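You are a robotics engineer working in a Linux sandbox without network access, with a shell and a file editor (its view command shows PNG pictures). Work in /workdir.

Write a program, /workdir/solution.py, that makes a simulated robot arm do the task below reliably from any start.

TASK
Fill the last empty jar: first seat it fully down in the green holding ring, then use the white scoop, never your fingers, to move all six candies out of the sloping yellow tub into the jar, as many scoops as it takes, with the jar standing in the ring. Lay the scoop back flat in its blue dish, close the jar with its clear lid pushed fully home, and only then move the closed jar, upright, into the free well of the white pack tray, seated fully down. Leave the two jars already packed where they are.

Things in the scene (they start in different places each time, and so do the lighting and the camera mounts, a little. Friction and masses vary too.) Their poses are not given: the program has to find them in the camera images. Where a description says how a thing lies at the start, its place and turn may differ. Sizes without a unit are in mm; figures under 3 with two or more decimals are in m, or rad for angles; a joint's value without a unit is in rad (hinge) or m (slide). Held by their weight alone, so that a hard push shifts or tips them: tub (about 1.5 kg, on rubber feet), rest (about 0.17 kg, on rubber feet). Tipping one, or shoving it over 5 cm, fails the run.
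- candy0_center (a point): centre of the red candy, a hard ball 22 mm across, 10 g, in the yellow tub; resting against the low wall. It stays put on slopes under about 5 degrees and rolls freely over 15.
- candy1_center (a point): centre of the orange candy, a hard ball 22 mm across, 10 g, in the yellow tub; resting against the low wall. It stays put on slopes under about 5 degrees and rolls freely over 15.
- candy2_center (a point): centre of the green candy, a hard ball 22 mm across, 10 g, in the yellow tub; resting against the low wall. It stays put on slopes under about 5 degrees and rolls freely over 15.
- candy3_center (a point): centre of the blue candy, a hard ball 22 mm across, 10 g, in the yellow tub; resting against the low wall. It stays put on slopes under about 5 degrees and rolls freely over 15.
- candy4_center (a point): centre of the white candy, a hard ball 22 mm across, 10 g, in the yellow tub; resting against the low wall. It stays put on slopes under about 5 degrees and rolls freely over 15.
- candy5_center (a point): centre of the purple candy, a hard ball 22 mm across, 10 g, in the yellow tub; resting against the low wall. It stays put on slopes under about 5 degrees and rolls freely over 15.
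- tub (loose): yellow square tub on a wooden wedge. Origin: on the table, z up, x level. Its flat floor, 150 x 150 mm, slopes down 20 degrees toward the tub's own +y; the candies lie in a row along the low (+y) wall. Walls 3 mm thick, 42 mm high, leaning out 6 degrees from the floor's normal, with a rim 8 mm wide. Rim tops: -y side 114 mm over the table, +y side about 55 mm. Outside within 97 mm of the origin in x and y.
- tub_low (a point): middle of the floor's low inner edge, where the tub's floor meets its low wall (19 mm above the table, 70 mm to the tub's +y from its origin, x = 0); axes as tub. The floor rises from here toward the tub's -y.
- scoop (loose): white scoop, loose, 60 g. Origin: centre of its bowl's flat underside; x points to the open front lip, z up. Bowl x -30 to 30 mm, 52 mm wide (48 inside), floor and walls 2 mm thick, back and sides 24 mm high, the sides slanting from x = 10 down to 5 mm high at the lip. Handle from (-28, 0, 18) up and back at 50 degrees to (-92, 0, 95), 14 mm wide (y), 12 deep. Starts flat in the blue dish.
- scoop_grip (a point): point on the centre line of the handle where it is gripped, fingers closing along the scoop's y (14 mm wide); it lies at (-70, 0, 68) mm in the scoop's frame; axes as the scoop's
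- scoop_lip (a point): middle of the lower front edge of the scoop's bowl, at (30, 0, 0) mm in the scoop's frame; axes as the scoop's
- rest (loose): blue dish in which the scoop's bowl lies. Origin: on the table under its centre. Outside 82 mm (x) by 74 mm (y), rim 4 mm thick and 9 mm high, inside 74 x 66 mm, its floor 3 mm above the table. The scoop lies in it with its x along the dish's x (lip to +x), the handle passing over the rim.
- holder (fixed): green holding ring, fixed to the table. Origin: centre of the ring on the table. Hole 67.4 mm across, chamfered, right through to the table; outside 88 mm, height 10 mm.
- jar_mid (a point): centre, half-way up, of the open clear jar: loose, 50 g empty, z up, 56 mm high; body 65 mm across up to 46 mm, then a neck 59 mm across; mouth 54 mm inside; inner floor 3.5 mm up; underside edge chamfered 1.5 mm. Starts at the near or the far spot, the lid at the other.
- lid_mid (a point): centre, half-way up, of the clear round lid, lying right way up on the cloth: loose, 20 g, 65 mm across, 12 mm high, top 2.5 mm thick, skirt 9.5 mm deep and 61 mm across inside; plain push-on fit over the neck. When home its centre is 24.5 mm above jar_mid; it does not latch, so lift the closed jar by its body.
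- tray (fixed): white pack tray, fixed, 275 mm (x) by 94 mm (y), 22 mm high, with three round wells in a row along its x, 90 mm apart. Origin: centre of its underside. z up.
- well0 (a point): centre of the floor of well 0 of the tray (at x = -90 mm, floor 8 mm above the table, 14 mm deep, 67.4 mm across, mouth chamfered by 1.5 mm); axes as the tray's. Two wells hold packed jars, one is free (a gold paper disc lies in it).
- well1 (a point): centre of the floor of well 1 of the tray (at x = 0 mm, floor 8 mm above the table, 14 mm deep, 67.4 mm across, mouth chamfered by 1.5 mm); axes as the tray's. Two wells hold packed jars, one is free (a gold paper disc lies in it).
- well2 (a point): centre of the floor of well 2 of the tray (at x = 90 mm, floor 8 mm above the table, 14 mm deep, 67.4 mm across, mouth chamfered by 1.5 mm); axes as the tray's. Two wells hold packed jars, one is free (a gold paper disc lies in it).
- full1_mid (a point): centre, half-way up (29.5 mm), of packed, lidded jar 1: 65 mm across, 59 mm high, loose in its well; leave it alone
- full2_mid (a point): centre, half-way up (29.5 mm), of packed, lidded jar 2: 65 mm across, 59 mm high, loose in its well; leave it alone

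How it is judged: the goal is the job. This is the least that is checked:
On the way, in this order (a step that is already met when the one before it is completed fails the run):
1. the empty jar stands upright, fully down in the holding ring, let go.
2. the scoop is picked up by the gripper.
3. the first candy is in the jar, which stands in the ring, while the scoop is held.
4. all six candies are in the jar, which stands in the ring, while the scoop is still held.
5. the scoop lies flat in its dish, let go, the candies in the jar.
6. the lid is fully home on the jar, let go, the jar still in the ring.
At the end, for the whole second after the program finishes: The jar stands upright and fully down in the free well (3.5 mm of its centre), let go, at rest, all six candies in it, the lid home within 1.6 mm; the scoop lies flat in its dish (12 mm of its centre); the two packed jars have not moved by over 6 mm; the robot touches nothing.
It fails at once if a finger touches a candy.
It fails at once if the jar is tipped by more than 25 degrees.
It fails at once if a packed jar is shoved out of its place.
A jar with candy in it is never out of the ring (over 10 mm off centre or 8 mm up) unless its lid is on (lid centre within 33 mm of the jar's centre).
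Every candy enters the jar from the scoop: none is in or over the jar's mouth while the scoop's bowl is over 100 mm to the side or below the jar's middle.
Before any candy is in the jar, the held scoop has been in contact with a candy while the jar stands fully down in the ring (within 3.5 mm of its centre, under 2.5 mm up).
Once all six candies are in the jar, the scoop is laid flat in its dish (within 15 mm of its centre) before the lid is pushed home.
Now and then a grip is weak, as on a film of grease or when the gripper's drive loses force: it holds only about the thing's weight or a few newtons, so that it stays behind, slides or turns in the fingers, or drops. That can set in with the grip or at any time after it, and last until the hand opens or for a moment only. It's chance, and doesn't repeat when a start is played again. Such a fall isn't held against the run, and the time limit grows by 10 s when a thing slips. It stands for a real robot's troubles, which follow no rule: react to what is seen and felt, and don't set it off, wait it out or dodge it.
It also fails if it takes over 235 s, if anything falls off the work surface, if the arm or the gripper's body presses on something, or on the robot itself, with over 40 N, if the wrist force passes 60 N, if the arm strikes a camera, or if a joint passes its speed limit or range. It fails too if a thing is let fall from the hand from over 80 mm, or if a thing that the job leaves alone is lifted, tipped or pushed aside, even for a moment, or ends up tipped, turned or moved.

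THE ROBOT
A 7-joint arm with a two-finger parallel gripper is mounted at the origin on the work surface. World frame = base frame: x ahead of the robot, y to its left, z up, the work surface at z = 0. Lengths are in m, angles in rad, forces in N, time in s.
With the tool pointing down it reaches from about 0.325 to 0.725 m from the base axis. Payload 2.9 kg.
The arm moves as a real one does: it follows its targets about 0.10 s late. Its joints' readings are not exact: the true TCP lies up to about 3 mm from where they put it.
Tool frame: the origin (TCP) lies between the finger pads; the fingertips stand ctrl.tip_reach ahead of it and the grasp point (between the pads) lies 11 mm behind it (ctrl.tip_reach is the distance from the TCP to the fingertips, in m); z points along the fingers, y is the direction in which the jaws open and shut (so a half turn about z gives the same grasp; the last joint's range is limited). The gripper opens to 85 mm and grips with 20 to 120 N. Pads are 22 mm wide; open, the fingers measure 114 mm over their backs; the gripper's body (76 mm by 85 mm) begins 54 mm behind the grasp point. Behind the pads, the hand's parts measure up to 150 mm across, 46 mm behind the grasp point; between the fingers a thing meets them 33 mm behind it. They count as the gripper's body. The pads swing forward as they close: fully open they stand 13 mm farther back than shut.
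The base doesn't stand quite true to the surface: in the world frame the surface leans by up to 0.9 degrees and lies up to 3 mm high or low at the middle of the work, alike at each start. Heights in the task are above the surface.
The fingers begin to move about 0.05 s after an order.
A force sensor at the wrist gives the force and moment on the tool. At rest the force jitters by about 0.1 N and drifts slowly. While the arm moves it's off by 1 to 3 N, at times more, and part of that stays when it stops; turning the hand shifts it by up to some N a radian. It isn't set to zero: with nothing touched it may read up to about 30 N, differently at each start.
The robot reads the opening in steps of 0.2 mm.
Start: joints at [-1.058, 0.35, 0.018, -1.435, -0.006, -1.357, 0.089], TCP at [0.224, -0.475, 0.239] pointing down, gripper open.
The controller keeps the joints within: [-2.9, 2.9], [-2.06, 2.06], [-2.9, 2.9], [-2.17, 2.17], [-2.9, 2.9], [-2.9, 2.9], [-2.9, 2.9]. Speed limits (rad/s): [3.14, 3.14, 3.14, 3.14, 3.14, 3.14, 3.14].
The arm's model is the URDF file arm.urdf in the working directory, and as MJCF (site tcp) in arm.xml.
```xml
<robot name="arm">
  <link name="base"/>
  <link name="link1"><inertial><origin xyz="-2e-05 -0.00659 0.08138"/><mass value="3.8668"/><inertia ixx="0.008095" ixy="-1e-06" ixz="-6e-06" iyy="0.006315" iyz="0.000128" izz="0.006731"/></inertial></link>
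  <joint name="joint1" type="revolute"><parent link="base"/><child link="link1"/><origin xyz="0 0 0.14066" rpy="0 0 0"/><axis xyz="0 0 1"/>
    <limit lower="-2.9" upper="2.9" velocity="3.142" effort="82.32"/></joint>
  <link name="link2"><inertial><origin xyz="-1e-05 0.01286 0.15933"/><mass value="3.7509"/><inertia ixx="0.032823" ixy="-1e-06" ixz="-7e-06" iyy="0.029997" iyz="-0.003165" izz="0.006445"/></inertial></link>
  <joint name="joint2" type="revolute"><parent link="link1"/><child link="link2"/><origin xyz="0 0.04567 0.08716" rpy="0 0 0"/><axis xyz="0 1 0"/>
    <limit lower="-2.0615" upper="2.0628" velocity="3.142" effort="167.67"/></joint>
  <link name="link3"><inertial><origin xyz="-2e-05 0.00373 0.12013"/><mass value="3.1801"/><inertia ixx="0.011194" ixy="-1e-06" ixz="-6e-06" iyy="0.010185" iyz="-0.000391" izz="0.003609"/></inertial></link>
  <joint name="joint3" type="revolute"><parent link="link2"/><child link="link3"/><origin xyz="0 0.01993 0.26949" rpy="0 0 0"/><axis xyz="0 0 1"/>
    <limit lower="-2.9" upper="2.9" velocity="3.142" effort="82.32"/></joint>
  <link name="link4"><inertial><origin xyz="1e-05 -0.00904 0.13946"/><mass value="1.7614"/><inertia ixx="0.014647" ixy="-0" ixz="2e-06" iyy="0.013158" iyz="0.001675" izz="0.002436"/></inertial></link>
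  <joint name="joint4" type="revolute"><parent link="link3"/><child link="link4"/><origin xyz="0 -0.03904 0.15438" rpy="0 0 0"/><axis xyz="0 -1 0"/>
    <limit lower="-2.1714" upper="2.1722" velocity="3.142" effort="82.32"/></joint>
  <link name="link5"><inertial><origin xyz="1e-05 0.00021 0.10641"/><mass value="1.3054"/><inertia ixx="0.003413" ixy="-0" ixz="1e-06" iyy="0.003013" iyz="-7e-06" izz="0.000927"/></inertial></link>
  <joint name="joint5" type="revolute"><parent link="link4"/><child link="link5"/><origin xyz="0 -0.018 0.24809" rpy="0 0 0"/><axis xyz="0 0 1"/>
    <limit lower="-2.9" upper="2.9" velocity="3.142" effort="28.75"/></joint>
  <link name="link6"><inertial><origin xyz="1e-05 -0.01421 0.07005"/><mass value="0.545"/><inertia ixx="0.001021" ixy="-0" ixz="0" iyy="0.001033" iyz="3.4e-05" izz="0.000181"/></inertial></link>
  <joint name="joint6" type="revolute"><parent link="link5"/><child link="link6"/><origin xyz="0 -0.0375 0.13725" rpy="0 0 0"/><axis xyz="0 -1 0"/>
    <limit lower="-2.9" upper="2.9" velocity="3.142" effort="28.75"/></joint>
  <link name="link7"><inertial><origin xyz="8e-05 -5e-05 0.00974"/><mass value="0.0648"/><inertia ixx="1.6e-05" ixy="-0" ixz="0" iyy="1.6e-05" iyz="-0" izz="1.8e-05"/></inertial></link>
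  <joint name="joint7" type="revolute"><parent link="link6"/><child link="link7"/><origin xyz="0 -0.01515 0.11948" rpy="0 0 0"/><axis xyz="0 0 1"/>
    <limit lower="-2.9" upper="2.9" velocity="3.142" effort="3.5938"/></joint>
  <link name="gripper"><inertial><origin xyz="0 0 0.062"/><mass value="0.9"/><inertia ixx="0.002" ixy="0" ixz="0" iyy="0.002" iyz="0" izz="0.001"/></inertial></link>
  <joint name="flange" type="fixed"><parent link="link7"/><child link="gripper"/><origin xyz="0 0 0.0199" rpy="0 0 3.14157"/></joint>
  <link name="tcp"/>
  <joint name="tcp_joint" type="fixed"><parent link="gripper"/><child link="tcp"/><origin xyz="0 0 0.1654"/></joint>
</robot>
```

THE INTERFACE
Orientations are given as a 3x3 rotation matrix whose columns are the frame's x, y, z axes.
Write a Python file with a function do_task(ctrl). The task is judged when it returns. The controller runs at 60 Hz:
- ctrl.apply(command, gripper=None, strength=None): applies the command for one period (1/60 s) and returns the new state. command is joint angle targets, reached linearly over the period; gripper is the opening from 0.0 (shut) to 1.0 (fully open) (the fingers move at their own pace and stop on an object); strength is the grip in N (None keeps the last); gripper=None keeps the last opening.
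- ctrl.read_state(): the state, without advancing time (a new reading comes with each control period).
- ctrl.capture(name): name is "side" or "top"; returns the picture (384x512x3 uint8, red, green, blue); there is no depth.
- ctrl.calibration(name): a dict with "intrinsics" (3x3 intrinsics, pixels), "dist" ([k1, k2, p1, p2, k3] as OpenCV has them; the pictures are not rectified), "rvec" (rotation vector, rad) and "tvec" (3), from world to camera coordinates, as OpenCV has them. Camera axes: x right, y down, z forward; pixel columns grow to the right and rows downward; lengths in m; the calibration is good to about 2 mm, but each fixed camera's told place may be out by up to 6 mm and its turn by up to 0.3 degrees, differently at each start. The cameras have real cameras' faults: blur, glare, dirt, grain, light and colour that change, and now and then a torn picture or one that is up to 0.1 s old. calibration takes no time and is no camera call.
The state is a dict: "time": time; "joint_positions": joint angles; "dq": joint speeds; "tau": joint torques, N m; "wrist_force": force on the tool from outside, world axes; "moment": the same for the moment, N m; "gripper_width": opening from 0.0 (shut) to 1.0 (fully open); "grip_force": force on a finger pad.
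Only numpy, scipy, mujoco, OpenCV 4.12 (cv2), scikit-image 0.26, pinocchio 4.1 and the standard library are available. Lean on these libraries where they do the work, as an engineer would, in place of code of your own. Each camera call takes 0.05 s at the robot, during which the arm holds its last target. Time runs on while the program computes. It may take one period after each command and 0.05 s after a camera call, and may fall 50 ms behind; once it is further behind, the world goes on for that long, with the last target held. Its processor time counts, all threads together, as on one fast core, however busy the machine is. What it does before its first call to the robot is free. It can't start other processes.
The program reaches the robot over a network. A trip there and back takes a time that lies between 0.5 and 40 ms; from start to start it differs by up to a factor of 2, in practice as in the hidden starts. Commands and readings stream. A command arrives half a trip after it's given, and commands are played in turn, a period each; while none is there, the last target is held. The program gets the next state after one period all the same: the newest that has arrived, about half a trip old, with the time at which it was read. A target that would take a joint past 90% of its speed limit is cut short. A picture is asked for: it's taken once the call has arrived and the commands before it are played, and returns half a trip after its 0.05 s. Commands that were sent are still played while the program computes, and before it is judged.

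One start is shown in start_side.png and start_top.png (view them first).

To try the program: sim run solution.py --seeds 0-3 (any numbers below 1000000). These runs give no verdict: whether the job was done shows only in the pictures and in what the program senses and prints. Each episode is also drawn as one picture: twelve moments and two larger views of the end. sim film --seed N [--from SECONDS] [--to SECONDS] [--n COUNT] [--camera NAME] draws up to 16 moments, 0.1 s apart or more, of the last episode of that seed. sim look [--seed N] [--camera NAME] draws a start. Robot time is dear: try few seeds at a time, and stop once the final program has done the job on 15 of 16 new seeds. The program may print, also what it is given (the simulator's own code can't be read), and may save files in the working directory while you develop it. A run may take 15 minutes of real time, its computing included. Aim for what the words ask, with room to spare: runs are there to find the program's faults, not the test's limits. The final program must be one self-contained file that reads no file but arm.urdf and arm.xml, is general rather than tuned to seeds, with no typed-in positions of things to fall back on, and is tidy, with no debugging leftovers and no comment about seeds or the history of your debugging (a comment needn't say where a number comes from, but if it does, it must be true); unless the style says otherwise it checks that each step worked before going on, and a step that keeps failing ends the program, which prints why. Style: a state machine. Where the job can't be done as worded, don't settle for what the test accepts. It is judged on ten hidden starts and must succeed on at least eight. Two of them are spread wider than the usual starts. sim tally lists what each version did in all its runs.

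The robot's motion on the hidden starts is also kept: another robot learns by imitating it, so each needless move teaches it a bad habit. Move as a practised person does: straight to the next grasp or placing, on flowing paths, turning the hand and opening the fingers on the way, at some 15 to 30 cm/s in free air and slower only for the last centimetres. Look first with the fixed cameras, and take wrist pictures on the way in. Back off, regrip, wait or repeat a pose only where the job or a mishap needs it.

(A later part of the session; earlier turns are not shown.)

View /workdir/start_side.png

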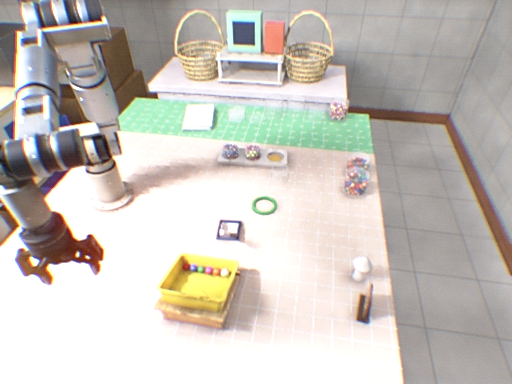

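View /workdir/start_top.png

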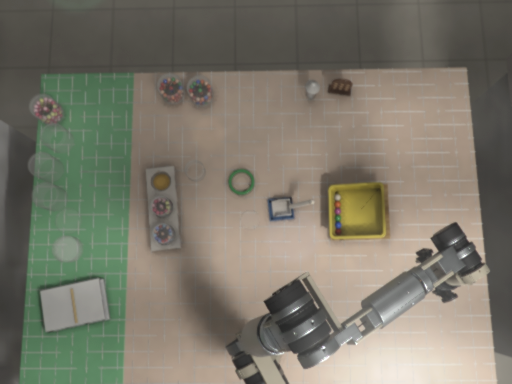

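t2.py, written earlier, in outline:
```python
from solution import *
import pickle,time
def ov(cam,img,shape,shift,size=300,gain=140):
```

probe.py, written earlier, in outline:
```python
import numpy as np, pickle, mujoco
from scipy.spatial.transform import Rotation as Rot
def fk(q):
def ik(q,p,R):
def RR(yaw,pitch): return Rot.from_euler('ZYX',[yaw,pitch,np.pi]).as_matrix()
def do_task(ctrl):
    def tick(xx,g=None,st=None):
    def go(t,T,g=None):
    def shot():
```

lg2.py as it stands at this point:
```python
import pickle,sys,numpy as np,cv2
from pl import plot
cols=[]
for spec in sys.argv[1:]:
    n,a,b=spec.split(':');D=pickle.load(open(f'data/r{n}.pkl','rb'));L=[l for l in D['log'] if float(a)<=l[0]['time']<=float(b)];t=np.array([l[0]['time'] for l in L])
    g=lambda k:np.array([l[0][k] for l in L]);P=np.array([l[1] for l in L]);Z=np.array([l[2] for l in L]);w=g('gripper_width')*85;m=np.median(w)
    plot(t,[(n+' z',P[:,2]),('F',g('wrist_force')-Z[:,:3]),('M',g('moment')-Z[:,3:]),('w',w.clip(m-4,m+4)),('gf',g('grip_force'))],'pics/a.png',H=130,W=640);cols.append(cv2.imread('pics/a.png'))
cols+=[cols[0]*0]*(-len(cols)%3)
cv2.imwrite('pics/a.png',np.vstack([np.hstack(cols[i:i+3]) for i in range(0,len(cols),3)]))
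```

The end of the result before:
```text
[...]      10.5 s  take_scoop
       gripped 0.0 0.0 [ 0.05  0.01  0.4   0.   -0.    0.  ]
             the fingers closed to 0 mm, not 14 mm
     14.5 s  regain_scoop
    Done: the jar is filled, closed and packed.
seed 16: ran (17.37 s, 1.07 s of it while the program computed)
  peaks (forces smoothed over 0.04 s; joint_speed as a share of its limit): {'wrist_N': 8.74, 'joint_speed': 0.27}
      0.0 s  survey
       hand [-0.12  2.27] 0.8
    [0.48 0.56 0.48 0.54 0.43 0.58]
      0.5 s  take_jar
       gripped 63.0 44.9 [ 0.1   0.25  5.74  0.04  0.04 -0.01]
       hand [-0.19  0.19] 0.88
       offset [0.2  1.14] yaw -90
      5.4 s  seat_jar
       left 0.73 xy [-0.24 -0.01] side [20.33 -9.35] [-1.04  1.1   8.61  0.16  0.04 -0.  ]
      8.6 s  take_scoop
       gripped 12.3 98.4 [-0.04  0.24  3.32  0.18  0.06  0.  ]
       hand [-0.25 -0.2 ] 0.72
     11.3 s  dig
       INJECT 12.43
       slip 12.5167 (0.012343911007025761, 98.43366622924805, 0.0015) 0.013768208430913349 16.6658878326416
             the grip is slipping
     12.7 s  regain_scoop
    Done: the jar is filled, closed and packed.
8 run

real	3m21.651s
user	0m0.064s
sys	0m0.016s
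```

```bash
cd /workdir; python3 lg2.py 10:5:13 14:5:9 14:16:22; cat > t8.py <<'E'
from t2 import *
ims=[]
for n in (9,10,12,13,16,15):
    D=pickle.load(open(f'data/r{n}.pkl','rb'));i=max(i for i,l in enumerate(D['log']) if l[0]['gripper_width']<.2);xy=D['log'][i][1][:2]
    for name in ('side','top'):
        c=Camera(D['cal'][name],.005*(name=='side'));S=[s[2] for s in D['shots'] if s[0]==name];I=c.develop(S[-4:-1]);B=c.develop(S[:4])
        o=c.project([*xy,.04])[0].astype(int)-50;R=np.log((I+.1)/(B+.1))
        for im in (I*170,np.repeat(((R@np.float32([-1,.5,.5]))*600+100)[...,None],3,2)):
            ims.append(cv2.resize(window(im,o,(100,100)),(320,320),interpolation=cv2.INTER_CUBIC)[...,::-1].clip(0,255).astype(np.uint8))
sheet(ims,4)
E
python3 t8.py
```

View /workdir/pics/b.png

View /workdir/pics/a.png

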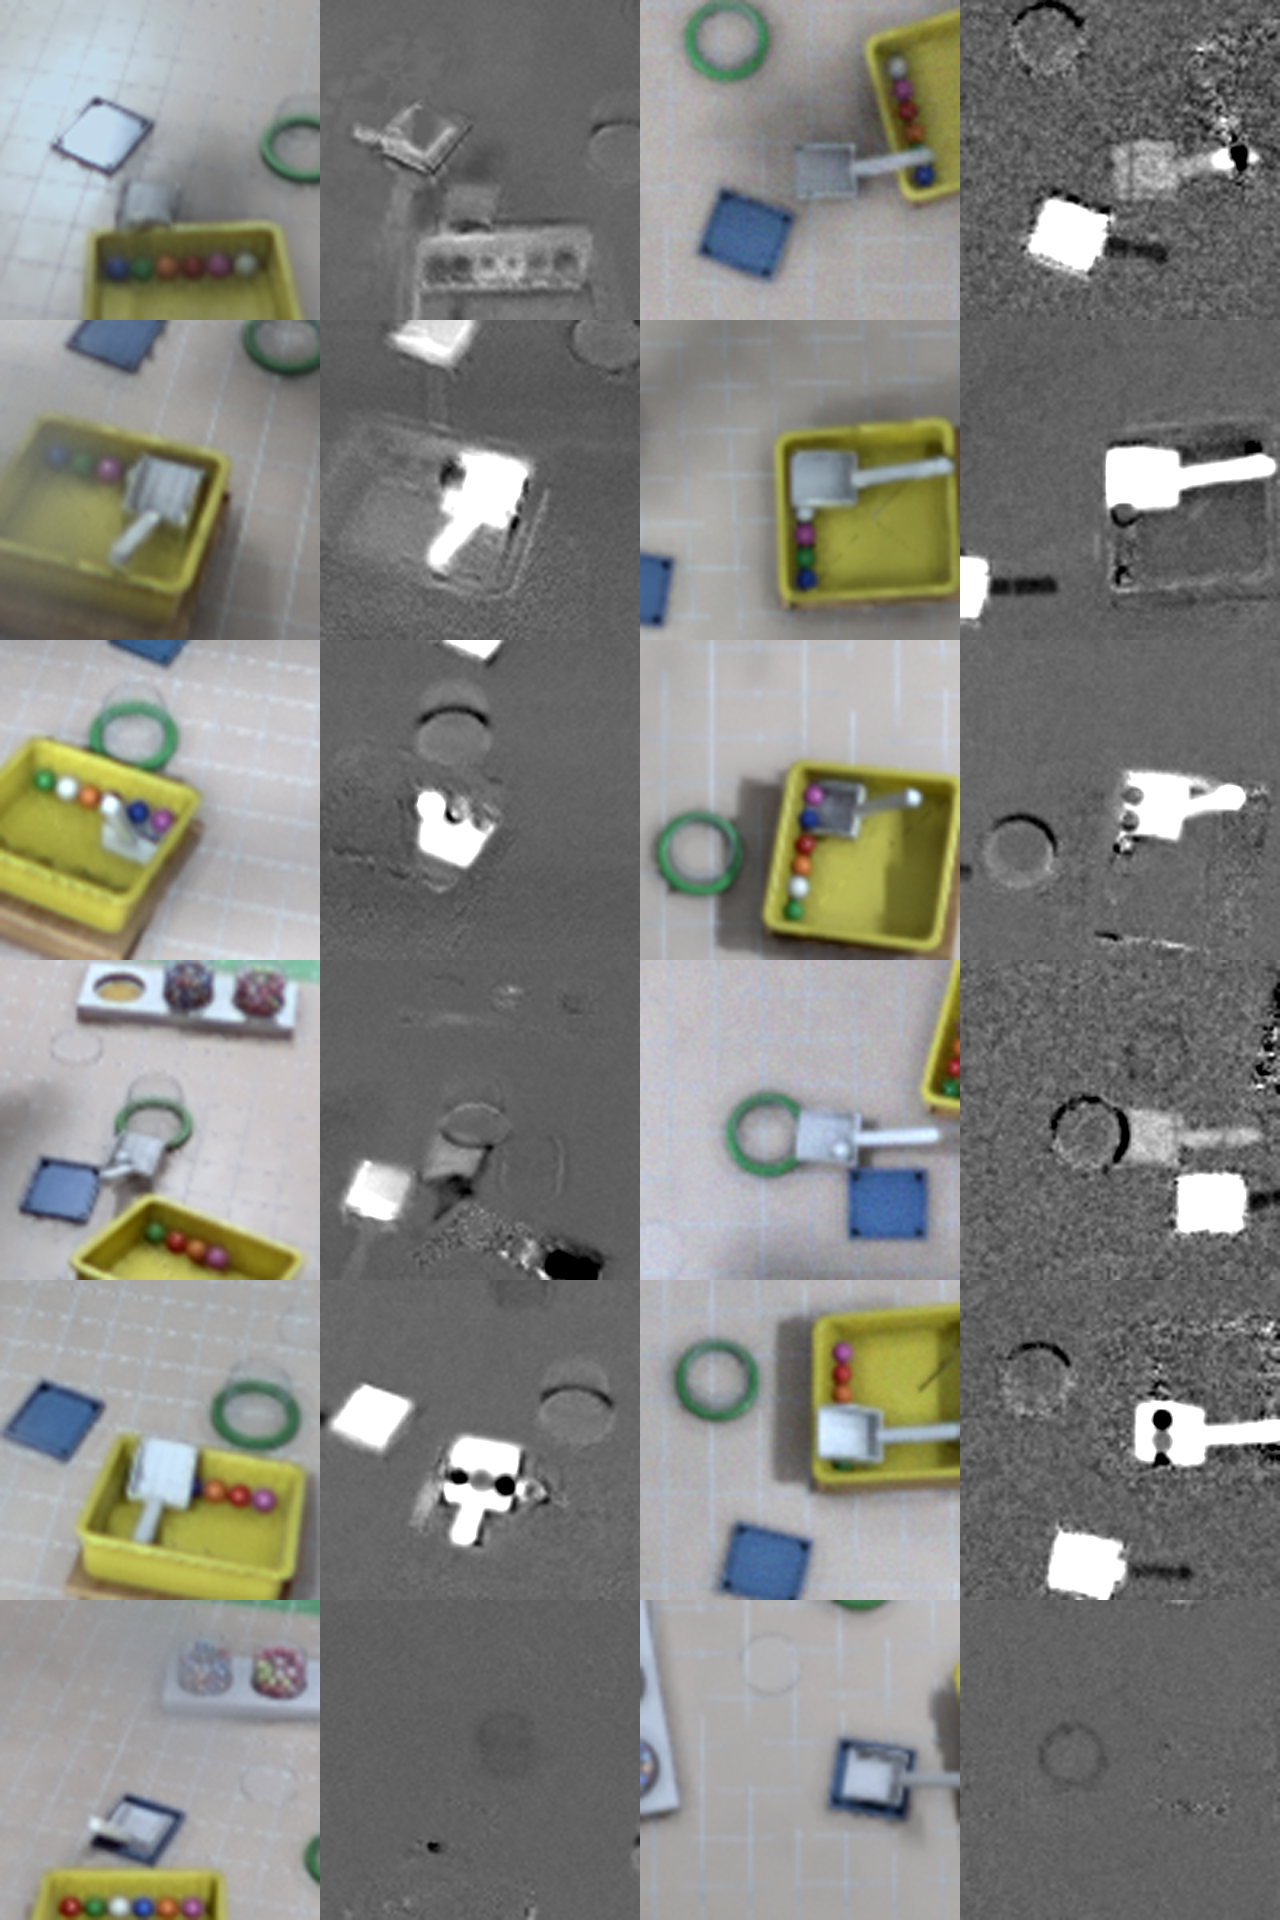

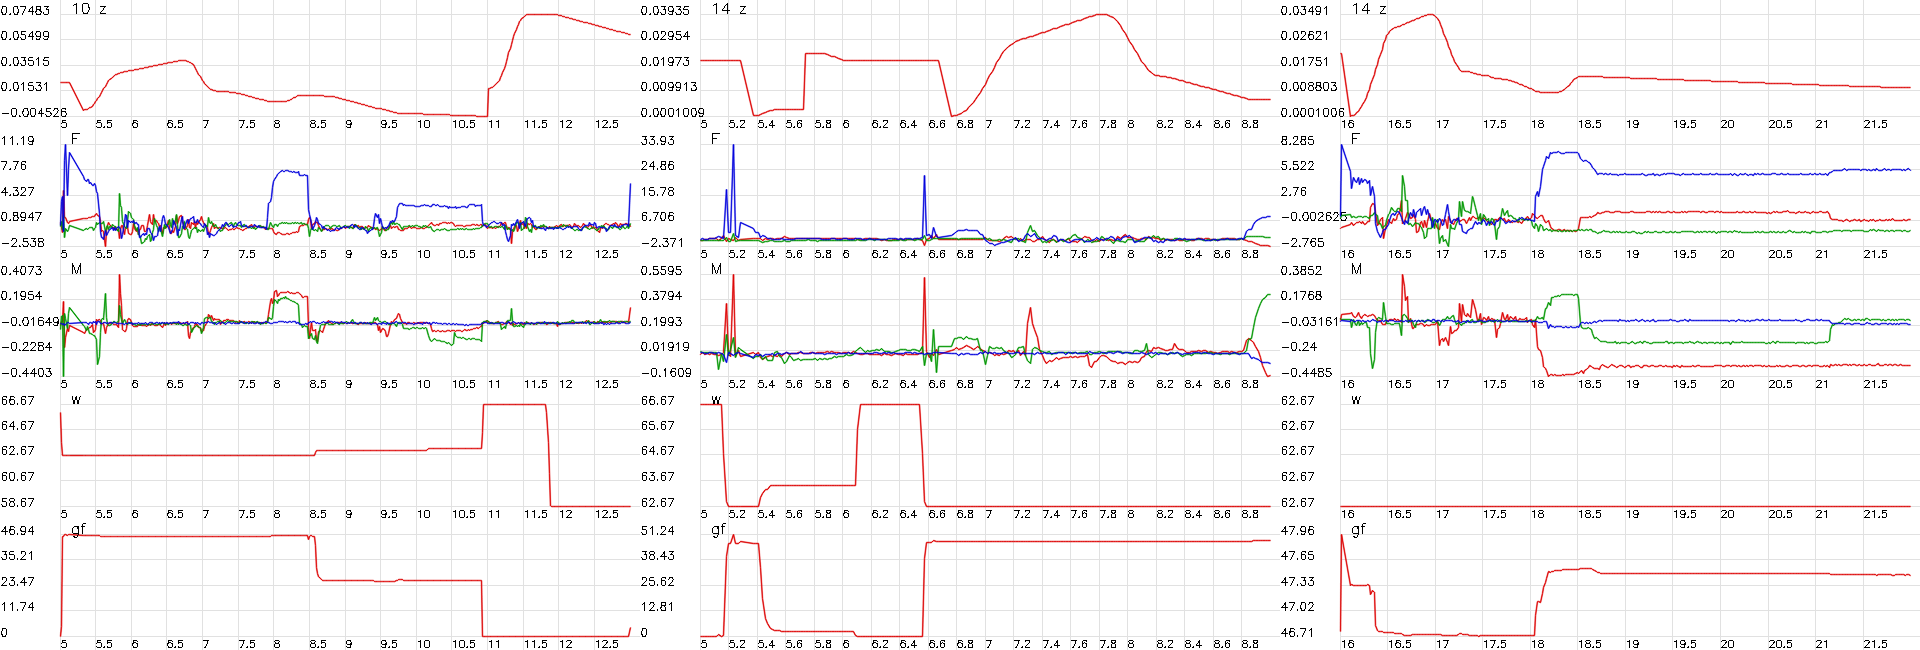

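```bash
cd /workdir; cat > t9.py <<'E'
from t2 import *
from probe import fk
np.set_printoptions(precision=2,suppress=True,linewidth=200)
def hand(q):
    p,R=fk(q);T=np.eye(4);T[:3,:3]=R*[1,-1,-1];T[:3,3]=p;return BASE@T
D=pickle.load(open('data/r11.pkl','rb'));ims=[];xy=D['scene']['xy'];print({k:v*1e3 for k,v in xy.items()},D['scene']['tweak'],pose_of(hand(D['shots'][-1][1]['joint_positions']))*[1e3,1e3,1e3,57,57,57])
for name in ('side','top'):
    c=Camera(D['cal'][name],.005*(name=='side'));c.tweak=D['scene']['tweak'][name];S=[s for s in D['shots'] if s[0]==name];B=c.develop([s[2] for s in S[:4]]);I=c.develop([S[-1][2]])
    for s in D['scene']['sightings']:
        if s[0]==name: print(name,s[1],s[2],c.project(s[2]+np.r_[xy.get(s[1],(0,0)),0])[0]-s[3])
    R=placed(frame(*xy['ring']),RING);H=placed(hand(S[-1][1]['joint_positions']),hand_shape(.063))
    ims+=[ov(c,B,R,0,400,170),ov(c,greenness(B),R,0,400,600),ov(c,I,R+H,0,400,170),ov(c,I,R,0,400,170)]
sheet(ims,4)
E
python3 t9.py
```

View /workdir/pics/b.png

```text
{'tub': array([ 457.93, -337.68]), 'ring': array([466.01, -77.61]), 'well': array([496.61, 327.83]), 'dish': array([542.06,  25.57]), 'jar': array([427.5,  30. ]), 'lid': array([550.5 , 210.49])} {'top': array([-0., -0.,  0., -0.,  0., -0.]), 'side': array([ 0., -0., -0., -0., -0., -0.])} [466.07 -73.71  32.96  35.83  -0.01  -0.06]
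side tub [0.   0.   0.07] [-0.19  0.48]
side None [ 0.22 -0.48  0.28] [ 0.1  -0.43]
side ring [0.   0.   0.01] [ 0.02 -0.24]
side well [0.   0.   0.02] [ 0.08 -0.15]
side dish [0.  0.  0.1] [-0.01  0.09]
side lid [0.   0.   0.01] [-0.13  1.26]
side None [0.45 0.21 0.07] [0.04 0.1 ]
side None [0.43 0.03 0.07] [0.05 0.07]
side None [0.43 0.03 0.07] [-0.03  0.02]
side None [0.43 0.03 0.07] [-0.01  0.01]
top tub [0.   0.   0.07] [-0.62 -0.13]
top ring [0.   0.   0.01] [ 0.14 -0.  ]
top well [0.   0.   0.02] [0.08 0.05]
top dish [0.  0.  0.1] [-0.06  0.  ]
top lid [0.   0.   0.01] [-0.05 -0.01]
```

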